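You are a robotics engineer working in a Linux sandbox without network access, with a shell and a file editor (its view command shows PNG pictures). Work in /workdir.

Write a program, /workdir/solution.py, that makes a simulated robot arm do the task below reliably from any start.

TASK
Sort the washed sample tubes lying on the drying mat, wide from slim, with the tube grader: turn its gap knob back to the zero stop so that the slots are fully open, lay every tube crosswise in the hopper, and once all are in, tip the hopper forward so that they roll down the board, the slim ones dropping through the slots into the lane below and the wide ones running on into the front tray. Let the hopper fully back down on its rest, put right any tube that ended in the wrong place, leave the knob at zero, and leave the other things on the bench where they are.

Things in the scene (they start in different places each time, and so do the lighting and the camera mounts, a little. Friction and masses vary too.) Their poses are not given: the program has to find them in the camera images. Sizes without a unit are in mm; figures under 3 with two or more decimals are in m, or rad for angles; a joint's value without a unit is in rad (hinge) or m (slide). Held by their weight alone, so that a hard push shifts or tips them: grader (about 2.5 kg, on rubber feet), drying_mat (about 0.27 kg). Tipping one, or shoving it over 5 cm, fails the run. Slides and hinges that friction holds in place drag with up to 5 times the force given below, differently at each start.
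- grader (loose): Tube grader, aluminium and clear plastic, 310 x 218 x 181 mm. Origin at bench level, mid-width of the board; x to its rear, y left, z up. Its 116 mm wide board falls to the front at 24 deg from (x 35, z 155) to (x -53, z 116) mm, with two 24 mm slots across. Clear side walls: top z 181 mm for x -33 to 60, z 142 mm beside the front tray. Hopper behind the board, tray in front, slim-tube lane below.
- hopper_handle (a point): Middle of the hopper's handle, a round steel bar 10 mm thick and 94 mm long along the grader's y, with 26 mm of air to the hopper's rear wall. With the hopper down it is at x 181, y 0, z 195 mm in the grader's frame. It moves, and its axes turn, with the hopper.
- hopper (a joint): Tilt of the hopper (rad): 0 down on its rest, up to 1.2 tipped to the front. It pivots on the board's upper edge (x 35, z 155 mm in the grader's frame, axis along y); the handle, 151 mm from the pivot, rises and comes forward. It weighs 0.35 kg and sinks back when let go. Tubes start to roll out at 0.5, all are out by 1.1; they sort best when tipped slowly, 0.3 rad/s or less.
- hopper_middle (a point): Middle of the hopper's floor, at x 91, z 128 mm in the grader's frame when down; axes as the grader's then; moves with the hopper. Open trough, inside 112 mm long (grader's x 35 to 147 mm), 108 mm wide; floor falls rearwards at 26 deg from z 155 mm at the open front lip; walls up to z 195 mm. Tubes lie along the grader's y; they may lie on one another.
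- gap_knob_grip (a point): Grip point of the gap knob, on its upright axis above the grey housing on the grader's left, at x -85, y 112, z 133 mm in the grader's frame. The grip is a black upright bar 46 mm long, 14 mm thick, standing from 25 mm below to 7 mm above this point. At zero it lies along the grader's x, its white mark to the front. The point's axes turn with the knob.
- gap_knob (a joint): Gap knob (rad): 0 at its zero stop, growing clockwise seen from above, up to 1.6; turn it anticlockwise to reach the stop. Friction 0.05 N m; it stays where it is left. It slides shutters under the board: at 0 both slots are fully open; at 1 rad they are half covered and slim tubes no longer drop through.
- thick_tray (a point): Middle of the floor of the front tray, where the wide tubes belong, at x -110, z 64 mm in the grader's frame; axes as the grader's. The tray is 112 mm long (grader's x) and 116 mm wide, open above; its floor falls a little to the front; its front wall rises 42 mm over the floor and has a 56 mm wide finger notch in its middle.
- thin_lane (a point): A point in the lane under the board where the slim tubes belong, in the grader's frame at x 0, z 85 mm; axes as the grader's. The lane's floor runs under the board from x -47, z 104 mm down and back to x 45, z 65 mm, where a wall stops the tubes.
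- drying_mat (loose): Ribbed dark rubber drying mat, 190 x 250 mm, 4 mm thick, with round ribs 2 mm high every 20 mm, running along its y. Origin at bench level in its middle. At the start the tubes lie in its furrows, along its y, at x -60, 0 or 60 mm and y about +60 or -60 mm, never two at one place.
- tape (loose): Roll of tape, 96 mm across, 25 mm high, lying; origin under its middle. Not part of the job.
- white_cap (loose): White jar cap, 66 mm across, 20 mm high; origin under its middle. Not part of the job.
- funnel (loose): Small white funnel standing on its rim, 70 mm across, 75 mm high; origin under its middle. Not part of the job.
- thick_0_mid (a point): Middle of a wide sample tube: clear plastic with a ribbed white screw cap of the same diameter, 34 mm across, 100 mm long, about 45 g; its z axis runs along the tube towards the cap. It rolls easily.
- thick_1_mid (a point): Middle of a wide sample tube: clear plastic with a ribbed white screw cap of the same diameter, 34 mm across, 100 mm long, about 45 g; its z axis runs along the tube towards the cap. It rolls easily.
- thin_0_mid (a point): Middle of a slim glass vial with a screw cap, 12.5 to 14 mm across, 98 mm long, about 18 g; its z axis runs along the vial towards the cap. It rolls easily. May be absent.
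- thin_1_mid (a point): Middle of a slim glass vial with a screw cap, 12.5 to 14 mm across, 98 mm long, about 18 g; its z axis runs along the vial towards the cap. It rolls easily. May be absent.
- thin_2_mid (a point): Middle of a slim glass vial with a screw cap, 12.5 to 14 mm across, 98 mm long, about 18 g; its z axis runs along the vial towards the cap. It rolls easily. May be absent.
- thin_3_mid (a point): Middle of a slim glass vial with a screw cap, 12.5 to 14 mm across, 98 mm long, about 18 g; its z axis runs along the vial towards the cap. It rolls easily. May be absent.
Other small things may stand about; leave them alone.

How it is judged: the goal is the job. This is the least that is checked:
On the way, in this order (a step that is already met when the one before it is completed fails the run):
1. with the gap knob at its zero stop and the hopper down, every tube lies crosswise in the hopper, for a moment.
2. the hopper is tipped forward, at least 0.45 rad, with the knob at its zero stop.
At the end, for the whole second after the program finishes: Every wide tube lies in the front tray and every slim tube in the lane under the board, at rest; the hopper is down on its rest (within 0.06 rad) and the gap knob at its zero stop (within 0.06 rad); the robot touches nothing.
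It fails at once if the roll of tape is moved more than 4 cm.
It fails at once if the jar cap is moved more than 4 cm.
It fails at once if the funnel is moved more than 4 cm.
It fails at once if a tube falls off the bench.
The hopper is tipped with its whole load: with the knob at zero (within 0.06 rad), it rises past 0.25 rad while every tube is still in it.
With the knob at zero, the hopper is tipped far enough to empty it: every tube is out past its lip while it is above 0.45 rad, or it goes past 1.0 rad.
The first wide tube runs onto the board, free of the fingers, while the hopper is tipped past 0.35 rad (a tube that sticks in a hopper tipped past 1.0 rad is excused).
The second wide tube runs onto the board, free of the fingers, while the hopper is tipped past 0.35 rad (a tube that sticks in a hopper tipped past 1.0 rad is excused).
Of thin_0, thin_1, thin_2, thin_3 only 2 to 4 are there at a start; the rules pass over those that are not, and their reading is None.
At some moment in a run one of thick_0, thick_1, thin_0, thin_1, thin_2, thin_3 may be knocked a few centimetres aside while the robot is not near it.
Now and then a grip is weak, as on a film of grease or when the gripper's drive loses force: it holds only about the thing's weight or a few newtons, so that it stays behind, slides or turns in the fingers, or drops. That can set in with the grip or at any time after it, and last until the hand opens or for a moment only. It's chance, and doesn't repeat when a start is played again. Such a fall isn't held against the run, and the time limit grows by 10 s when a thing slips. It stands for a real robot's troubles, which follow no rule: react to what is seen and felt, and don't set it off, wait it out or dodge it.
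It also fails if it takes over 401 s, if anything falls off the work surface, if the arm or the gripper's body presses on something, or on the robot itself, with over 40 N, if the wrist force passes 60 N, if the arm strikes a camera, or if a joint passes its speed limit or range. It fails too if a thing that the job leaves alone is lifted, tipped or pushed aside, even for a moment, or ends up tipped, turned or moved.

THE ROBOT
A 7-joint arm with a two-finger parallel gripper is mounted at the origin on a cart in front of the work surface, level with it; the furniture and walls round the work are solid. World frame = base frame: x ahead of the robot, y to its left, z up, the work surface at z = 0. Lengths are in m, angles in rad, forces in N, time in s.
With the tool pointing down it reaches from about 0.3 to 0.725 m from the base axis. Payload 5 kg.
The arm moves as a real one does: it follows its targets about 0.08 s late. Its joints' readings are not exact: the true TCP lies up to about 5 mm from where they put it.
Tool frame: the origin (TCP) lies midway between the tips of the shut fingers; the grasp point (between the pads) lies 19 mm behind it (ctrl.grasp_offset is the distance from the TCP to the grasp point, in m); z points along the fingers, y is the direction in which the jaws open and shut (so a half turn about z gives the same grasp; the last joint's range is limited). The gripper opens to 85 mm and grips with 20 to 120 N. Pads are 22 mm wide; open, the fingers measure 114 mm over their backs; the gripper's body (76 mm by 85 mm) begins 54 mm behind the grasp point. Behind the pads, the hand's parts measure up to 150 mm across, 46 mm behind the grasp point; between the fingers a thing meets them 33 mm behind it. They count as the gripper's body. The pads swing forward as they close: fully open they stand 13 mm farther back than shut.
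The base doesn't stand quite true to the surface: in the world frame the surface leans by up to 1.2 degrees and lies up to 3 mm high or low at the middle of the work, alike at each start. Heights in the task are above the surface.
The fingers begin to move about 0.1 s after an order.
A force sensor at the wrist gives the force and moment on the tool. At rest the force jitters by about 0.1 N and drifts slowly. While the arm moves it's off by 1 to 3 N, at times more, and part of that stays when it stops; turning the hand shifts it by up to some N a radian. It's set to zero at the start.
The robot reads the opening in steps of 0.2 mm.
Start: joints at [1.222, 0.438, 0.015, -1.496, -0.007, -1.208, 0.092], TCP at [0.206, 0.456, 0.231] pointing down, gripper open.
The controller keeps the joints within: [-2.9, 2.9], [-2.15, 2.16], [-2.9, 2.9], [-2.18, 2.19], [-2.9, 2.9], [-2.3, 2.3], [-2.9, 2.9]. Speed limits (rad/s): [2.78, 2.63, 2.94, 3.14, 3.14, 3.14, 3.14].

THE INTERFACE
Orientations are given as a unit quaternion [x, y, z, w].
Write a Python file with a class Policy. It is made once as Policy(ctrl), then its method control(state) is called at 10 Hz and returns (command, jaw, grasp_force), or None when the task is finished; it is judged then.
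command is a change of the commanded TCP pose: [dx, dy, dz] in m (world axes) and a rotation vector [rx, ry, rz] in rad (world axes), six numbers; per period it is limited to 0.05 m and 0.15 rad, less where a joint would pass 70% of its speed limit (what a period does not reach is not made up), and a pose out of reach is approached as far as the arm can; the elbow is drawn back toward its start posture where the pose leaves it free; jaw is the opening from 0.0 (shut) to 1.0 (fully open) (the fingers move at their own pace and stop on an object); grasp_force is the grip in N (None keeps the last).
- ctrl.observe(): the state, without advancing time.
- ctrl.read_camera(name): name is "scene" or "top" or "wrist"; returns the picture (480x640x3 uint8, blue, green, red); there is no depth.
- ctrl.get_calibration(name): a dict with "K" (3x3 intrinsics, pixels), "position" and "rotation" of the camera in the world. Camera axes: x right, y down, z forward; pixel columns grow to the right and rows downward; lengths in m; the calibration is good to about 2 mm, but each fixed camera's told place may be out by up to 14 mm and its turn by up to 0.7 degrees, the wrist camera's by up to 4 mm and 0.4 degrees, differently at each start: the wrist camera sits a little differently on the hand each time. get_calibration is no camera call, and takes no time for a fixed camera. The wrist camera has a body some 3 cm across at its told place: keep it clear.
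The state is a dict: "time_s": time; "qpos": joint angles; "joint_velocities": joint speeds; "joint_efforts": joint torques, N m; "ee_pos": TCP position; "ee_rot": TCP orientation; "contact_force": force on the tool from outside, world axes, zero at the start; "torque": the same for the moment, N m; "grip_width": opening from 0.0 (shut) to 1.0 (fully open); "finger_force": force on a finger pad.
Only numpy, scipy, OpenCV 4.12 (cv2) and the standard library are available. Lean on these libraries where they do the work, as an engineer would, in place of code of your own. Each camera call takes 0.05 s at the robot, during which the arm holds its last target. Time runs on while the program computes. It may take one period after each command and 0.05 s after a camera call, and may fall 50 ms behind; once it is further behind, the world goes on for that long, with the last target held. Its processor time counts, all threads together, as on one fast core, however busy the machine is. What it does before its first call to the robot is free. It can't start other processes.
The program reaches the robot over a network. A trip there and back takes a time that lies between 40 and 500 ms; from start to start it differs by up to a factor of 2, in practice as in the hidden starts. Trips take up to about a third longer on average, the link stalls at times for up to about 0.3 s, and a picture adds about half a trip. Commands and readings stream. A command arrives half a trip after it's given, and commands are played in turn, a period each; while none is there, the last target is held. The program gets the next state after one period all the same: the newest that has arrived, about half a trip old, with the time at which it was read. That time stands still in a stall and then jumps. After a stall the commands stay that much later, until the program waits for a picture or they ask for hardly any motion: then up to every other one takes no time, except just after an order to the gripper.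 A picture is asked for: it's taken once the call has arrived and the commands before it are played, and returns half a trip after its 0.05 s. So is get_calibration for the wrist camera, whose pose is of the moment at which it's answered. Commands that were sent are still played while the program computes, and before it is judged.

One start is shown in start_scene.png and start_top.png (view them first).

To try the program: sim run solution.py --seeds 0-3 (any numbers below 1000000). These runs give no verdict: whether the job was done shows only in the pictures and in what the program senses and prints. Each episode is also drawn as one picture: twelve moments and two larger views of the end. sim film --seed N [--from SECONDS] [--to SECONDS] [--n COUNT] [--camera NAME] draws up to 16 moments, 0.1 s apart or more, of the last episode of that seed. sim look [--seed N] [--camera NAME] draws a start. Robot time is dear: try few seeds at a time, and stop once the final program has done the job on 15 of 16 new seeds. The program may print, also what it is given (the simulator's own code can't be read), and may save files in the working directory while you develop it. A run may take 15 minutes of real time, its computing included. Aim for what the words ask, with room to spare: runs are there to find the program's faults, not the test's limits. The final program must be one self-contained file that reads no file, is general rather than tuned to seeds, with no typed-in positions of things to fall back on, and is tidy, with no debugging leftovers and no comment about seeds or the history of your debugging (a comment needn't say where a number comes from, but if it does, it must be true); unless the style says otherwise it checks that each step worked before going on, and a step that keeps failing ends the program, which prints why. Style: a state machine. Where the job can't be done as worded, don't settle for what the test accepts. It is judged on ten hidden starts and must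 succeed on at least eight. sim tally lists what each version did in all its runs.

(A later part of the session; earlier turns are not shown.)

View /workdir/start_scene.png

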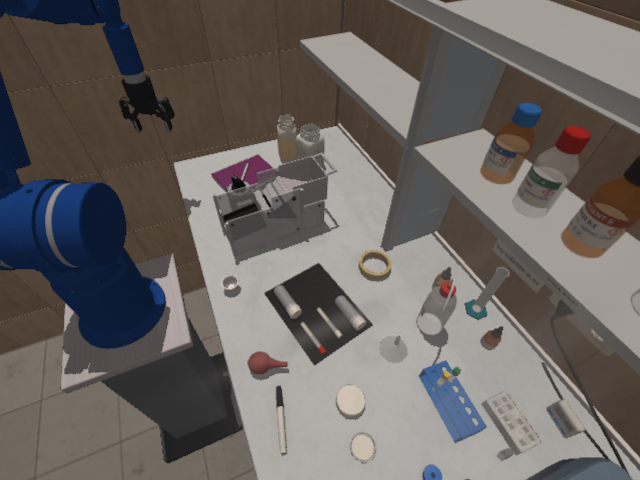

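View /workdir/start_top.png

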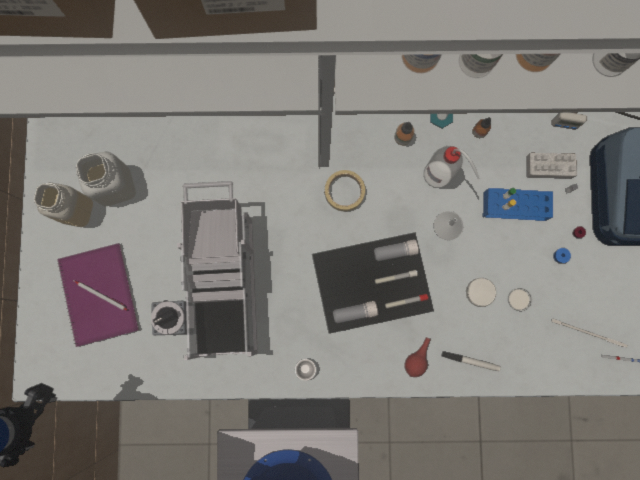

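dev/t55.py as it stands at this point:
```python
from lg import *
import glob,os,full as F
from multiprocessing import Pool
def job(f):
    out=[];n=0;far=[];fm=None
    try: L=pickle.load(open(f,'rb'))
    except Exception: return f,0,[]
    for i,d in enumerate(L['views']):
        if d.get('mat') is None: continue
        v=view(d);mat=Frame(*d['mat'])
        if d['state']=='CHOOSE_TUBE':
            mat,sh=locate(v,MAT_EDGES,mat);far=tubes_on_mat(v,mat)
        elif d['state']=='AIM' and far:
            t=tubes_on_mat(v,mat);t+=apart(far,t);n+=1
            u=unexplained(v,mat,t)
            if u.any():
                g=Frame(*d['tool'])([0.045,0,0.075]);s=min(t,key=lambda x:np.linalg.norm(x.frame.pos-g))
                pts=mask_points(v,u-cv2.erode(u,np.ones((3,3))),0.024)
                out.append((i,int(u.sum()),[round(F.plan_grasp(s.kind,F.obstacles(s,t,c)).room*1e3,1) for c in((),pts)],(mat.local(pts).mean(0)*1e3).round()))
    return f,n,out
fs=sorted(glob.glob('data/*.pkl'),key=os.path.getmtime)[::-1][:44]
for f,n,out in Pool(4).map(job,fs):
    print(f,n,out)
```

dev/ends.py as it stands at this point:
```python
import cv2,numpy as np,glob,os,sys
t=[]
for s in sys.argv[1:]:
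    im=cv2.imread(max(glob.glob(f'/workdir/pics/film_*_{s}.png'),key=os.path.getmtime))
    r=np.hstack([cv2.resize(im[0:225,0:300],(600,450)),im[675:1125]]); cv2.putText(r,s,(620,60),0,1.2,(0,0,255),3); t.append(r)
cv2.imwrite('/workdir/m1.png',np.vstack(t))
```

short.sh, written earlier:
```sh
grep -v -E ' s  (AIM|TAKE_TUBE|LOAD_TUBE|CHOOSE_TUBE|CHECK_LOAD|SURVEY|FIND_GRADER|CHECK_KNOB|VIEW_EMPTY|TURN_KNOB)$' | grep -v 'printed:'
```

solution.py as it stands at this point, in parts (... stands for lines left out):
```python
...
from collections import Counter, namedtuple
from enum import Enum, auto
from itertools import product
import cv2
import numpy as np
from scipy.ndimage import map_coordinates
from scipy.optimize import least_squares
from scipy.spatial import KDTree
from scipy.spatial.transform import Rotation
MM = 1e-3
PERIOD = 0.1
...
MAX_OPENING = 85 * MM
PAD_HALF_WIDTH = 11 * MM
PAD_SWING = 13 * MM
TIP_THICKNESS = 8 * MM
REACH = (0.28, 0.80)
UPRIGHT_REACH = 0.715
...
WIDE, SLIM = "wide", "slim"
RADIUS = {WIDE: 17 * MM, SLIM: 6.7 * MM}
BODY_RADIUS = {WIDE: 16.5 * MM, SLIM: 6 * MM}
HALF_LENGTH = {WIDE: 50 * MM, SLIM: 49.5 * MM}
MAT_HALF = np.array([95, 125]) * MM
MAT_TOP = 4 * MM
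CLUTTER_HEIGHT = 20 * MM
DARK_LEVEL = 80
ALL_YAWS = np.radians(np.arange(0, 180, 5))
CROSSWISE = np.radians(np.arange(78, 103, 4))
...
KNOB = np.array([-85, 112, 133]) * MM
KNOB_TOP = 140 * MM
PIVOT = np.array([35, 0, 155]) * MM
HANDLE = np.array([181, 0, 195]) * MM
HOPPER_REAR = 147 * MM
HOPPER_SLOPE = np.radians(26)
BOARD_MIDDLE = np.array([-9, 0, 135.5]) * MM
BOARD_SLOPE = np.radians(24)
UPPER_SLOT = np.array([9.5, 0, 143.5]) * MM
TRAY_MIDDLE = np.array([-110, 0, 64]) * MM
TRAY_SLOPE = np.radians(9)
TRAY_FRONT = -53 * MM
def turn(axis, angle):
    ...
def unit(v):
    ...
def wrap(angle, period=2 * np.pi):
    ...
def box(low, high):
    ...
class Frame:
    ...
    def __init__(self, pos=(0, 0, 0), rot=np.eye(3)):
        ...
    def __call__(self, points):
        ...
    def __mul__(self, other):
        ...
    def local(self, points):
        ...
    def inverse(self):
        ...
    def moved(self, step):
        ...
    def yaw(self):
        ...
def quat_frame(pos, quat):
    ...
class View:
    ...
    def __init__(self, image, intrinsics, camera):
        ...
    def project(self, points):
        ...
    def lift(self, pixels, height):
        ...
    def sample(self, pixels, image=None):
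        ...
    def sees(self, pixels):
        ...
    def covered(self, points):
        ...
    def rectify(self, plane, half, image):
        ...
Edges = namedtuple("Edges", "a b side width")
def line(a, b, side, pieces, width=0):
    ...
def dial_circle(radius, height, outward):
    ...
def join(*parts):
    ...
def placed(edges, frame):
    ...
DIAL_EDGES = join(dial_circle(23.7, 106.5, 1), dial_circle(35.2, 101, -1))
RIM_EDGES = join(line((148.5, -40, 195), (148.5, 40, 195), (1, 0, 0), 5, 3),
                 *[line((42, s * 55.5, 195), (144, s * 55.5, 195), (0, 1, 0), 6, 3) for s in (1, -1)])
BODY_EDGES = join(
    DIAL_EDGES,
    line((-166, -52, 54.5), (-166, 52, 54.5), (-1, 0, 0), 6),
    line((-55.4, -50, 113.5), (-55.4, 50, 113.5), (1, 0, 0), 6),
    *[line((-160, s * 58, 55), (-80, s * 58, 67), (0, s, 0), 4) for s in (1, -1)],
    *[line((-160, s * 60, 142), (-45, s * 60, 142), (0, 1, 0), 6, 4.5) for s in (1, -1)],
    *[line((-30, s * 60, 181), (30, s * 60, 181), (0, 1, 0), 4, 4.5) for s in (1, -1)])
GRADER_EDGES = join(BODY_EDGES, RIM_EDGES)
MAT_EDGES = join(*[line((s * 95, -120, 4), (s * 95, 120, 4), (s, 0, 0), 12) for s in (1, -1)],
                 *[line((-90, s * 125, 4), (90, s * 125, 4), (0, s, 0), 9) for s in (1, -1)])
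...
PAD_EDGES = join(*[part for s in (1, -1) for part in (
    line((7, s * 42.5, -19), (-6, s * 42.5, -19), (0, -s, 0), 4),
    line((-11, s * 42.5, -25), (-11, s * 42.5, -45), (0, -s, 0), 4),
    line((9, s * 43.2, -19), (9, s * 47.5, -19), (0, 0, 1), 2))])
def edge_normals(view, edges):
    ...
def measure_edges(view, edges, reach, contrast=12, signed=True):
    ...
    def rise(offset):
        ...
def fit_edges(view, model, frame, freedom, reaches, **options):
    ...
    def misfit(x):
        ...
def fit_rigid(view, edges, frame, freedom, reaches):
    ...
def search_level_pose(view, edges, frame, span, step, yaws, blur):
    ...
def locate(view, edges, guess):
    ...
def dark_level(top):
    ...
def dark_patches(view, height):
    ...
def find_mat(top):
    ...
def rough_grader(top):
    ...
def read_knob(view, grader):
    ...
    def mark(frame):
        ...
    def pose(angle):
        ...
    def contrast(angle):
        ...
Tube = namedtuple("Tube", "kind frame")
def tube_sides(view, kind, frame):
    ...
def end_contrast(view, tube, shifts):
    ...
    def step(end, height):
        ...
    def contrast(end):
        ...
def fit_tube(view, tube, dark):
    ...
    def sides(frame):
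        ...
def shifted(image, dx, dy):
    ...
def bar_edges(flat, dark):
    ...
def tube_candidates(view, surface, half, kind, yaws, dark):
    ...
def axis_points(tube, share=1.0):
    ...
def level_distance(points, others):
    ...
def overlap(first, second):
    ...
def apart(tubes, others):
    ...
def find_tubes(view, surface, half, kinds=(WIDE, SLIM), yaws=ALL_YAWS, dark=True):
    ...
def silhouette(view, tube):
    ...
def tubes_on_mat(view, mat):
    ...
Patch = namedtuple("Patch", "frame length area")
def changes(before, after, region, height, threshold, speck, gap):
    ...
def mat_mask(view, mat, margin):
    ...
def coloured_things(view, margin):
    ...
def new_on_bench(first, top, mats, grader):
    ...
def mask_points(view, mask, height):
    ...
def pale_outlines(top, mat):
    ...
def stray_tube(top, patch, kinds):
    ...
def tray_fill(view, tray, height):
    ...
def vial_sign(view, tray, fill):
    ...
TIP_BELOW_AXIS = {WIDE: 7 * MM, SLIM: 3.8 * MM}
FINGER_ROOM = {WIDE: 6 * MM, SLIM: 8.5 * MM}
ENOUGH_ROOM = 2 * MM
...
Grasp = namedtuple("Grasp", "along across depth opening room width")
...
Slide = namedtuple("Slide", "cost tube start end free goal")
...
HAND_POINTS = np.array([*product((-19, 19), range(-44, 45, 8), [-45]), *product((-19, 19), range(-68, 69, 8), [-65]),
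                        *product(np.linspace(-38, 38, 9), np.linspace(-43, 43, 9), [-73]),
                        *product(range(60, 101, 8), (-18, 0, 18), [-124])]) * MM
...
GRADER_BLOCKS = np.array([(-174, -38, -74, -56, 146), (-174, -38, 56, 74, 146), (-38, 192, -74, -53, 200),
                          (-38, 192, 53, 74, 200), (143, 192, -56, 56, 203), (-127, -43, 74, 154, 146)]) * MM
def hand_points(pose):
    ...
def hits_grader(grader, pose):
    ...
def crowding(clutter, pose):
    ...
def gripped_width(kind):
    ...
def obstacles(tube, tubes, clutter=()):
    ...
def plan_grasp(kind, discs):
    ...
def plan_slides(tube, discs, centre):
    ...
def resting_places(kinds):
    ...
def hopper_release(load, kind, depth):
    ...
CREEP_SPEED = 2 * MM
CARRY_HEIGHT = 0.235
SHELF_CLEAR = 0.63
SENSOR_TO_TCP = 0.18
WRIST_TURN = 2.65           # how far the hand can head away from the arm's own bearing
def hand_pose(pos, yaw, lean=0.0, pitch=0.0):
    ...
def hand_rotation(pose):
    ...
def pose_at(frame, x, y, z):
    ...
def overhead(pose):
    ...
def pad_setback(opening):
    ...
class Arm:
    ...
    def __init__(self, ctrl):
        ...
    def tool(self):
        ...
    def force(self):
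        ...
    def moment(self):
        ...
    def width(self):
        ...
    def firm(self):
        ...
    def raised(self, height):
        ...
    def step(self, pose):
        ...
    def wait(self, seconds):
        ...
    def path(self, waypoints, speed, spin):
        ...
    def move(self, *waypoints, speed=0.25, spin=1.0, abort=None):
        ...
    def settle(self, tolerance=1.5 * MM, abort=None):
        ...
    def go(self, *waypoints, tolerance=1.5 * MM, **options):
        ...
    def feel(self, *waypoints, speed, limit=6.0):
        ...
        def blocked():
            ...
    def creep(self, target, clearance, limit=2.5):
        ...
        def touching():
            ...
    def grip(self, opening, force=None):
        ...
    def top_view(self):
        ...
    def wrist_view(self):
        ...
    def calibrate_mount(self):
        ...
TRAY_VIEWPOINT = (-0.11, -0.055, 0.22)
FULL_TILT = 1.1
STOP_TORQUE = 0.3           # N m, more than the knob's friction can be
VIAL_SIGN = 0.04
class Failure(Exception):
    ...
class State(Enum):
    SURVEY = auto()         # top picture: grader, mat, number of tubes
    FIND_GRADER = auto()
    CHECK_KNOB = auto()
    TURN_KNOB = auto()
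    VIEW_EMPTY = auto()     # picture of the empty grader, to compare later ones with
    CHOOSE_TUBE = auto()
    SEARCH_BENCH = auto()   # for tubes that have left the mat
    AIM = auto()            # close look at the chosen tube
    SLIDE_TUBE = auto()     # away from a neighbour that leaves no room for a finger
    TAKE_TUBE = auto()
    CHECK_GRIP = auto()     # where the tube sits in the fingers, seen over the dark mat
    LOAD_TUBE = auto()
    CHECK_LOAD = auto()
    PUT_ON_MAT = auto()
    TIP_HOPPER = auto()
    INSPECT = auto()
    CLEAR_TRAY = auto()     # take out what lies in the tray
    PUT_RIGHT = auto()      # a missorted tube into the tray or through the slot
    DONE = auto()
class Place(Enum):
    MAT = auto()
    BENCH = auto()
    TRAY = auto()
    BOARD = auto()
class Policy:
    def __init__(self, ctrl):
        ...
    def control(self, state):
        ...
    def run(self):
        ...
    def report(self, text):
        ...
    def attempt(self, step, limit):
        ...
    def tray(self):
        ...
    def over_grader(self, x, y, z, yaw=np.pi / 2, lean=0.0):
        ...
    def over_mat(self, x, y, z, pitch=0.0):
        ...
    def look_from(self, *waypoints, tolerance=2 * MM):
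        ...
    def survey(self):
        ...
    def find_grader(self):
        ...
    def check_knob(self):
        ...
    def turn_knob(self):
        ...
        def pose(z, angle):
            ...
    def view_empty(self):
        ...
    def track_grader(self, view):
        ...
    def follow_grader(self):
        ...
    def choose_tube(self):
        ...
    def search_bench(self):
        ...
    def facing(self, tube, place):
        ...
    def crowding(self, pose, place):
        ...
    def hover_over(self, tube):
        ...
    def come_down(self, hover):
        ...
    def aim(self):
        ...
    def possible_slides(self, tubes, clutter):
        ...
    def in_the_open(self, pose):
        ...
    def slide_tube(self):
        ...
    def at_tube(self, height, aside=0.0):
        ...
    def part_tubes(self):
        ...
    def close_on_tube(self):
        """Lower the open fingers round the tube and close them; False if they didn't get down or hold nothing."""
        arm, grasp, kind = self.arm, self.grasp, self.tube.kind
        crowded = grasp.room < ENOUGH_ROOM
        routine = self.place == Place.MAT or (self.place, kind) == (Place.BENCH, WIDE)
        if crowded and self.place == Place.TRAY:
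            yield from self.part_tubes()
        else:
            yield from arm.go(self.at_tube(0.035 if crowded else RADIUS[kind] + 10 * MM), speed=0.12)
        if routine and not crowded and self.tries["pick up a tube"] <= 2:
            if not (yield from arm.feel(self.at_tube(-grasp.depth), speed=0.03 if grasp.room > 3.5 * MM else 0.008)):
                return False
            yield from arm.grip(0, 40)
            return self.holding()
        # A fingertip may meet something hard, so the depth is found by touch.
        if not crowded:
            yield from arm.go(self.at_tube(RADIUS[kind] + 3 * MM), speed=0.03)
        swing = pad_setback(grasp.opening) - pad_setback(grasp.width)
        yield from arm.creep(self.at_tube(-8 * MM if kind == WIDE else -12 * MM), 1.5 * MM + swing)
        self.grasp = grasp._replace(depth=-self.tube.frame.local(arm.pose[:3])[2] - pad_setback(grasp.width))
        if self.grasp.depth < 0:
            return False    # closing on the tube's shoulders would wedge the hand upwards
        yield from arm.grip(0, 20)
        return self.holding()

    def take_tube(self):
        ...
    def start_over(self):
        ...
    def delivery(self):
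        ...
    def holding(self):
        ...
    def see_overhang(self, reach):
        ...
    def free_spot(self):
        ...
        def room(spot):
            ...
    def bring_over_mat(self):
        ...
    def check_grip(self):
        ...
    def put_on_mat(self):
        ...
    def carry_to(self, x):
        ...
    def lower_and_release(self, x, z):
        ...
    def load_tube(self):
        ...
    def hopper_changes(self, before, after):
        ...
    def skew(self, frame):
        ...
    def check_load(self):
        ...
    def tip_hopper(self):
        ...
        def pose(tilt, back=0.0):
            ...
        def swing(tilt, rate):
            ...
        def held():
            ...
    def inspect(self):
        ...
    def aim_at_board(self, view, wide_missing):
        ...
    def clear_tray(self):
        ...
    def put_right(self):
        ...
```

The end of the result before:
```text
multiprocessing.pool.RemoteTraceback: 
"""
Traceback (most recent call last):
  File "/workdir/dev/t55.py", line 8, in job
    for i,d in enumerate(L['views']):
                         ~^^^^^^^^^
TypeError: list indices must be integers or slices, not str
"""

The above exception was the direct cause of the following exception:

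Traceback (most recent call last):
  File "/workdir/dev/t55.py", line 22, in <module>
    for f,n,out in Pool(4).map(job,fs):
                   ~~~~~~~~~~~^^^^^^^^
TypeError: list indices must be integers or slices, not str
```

```bash
cd /workdir/dev; sed -i 's/\[:44\]/[:32]/' t55.py; python3 t55.py
```

```bash
cd /workdir/dev; cat vision.py policy.py tail.py > run2.py; cd ..; sim run dev/run2.py --seeds 54 | tee dev/o_54l.txt; python3 dev/ends.py 54
```

View /workdir/m1.png

```text
data/4a896121.pkl 5 []
data/40239fb4.pkl 4 [(16, 250, [np.float64(8.5), np.float64(8.5)], array([40., -8., 20.]))]
data/a46.pkl 1 []
data/0460e4dc.pkl 1 []
data/a25.pkl 5 []
data/tr2.pkl 4 []
data/a24.pkl 4 []
data/c21.pkl 5 []
data/550dbb34.pkl 5 []
data/b5048e25.pkl 4 []
data/9dce2497.pkl 4 []
data/d3036446.pkl 5 []
data/a23.pkl 4 []
data/tr1.pkl 3 []
data/b21.pkl 5 []
data/fdb5c995.pkl 4 []
data/nk2.pkl 4 []
data/a22.pkl 6 []
data/a20.pkl 6 []
data/a21.pkl 5 []
data/b4070161.pkl 6 []
data/06bcd82b.pkl 4 []
data/nk1.pkl 4 []
data/a8.pkl 6 []
data/e240d337.pkl 6 []
data/a4.pkl 5 [(16, 182, [np.float64(8.5), np.float64(8.5)], array([-0., -7., 21.]))]
data/a2.pkl 6 []
data/73b912c0.pkl 6 []
data/62e2c069.pkl 5 [(16, 182, [np.float64(8.5), np.float64(8.5)], array([-0., -7., 21.]))]
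data/bench6.pkl 0 []
data/bench5.pkl 0 []
data/9b27d397.pkl 0 []
```

```text
seed 54: ran (230.57 s, 10.02 s of it while the program computed)
  peaks (forces smoothed over 0.04 s; joint_speed as a share of its limit): {'wrist_N': 22.35, 'joint_speed': 0.39}
  printed:
       0.1 s  2 wide and 4 slim tubes
       9.6 s  knob seen at 1.19 rad
       9.6 s  TURN_KNOB
    log 53312370
      22.6 s  knob seen at 0.03 rad, stop felt
      33.4 s  SLIDE_TUBE
     161.2 s  SEARCH_BENCH
     182.7 s  CHECK_GRIP
     199.3 s  TIP_HOPPER
     224.4 s  INSPECT
     229.0 s  done: the tubes are sorted
    log 53312370
seed 54 drawn, picture: /workdir/pics/film_65_54.png
1 run
```

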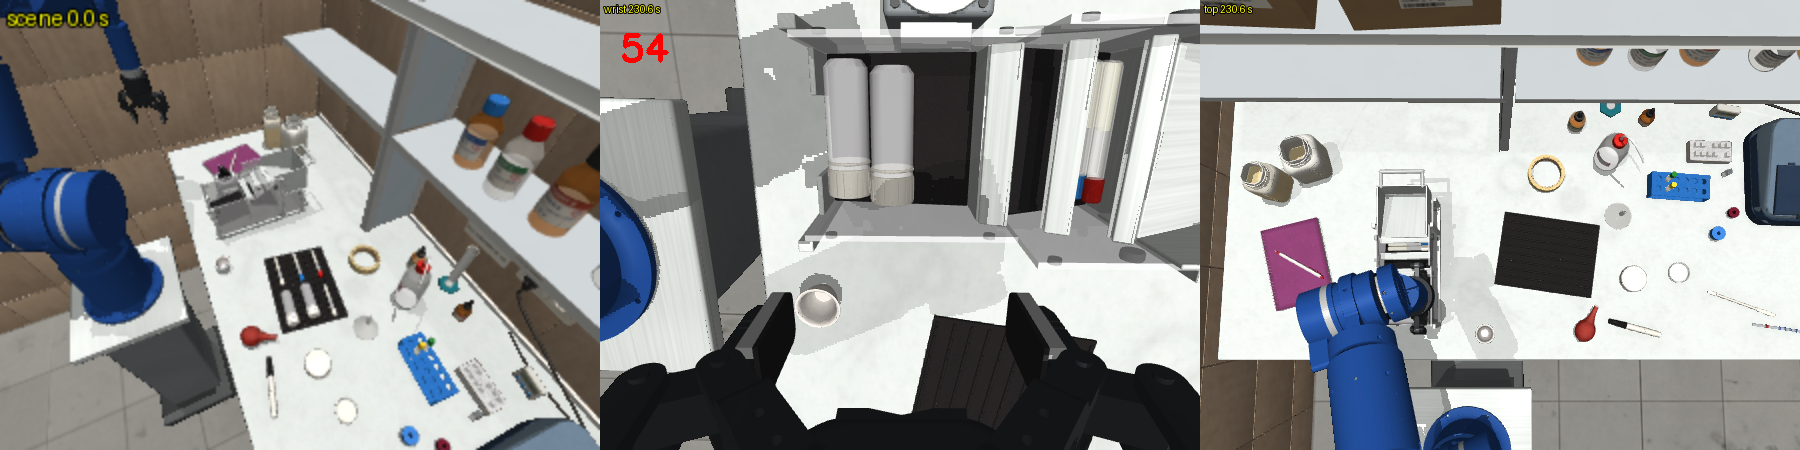

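```bash
cd /workdir/dev; python3 - <<'E'
p=open('policy.py').read()
def rep(a,b):
    global p
    assert p.count(a)==1,(p.count(a),a)
    p=p.replace(a,b)
rep('''        crowded = grasp.room < ENOUGH_ROOM
        routine = self.in_plain_view and (self.place == Place.MAT or (self.place, kind) == (Place.BENCH, WIDE))
''','''        crowded = grasp.room < ENOUGH_ROOM or (self.place in (Place.MAT, Place.BENCH) and not self.in_plain_view)
        routine = self.place == Place.MAT or (self.place, kind) == (Place.BENCH, WIDE)
''')
open('policy.py','w').write(p)
E
cat vision.py policy.py > ../solution.py; cp vision.py vision_v6.py; cp policy.py policy_v6.py; cd ..; awk 'length>120' solution.py; sim run solution.py --seeds 57-60 | tee dev/o_57.txt | sh dev/short.sh; python3 dev/ends.py 57 58 59 60
```

View /workdir/m1.png

```text
seed 57: ran (180.92 s, 7.6 s of it while the program computed)
  peaks (forces smoothed over 0.04 s; joint_speed as a share of its limit): {'wrist_N': 17.66, 'joint_speed': 0.38}
       0.1 s  2 wide and 3 slim tubes
       9.9 s  knob seen at 1.01 rad
      22.0 s  knob seen at -0.00 rad, stop felt
      61.2 s  no firm grip on the tube
     150.4 s  TIP_HOPPER
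     175.0 s  INSPECT
     179.5 s  done: the tubes are sorted
seed 58: ran (206.97 s, 6.9 s of it while the program computed)
  peaks (forces smoothed over 0.04 s; joint_speed as a share of its limit): {'wrist_N': 21.1, 'joint_speed': 0.38}
       0.2 s  2 wide and 4 slim tubes
      11.0 s  knob seen at 0.63 rad
      23.4 s  knob seen at 0.01 rad, stop felt
     175.1 s  TIP_HOPPER
     200.4 s  INSPECT
     205.4 s  done: the tubes are sorted
seed 59: ran (319.76 s, 7.84 s of it while the program computed)
  peaks (forces smoothed over 0.04 s; joint_speed as a share of its limit): {'wrist_N': 24.25, 'joint_speed': 0.38}
       0.2 s  2 wide and 3 slim tubes
      11.3 s  knob seen at 0.81 rad
      24.1 s  knob seen at -0.00 rad, stop felt
      68.5 s  no firm grip on the tube
     147.3 s  SEARCH_BENCH
     163.6 s  SLIDE_TUBE
     175.9 s  SEARCH_BENCH
     208.7 s  PUT_ON_MAT
     255.2 s  TIP_HOPPER
     280.9 s  INSPECT
     288.2 s  the hopper does not look empty and down
     288.2 s  TIP_HOPPER
     313.0 s  INSPECT
     318.2 s  done: the tubes are sorted
seed 60: ran (180.68 s, 6.12 s of it while the program computed)
  peaks (forces smoothed over 0.04 s; joint_speed as a share of its limit): {'wrist_N': 15.67, 'joint_speed': 0.39}
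       0.2 s  2 wide and 2 slim tubes
      10.8 s  knob seen at 0.66 rad
      23.1 s  knob seen at 0.01 rad, stop felt
      42.5 s  no firm grip on the tube
     146.4 s  TIP_HOPPER
     171.6 s  INSPECT
     179.1 s  done: the tubes are sorted
seed 57 drawn, picture: /workdir/pics/film_69_57.png
seed 58 drawn, picture: /workdir/pics/film_69_58.png
seed 59 drawn, picture: /workdir/pics/film_69_59.png
seed 60 drawn, picture: /workdir/pics/film_69_60.png
4 run
```

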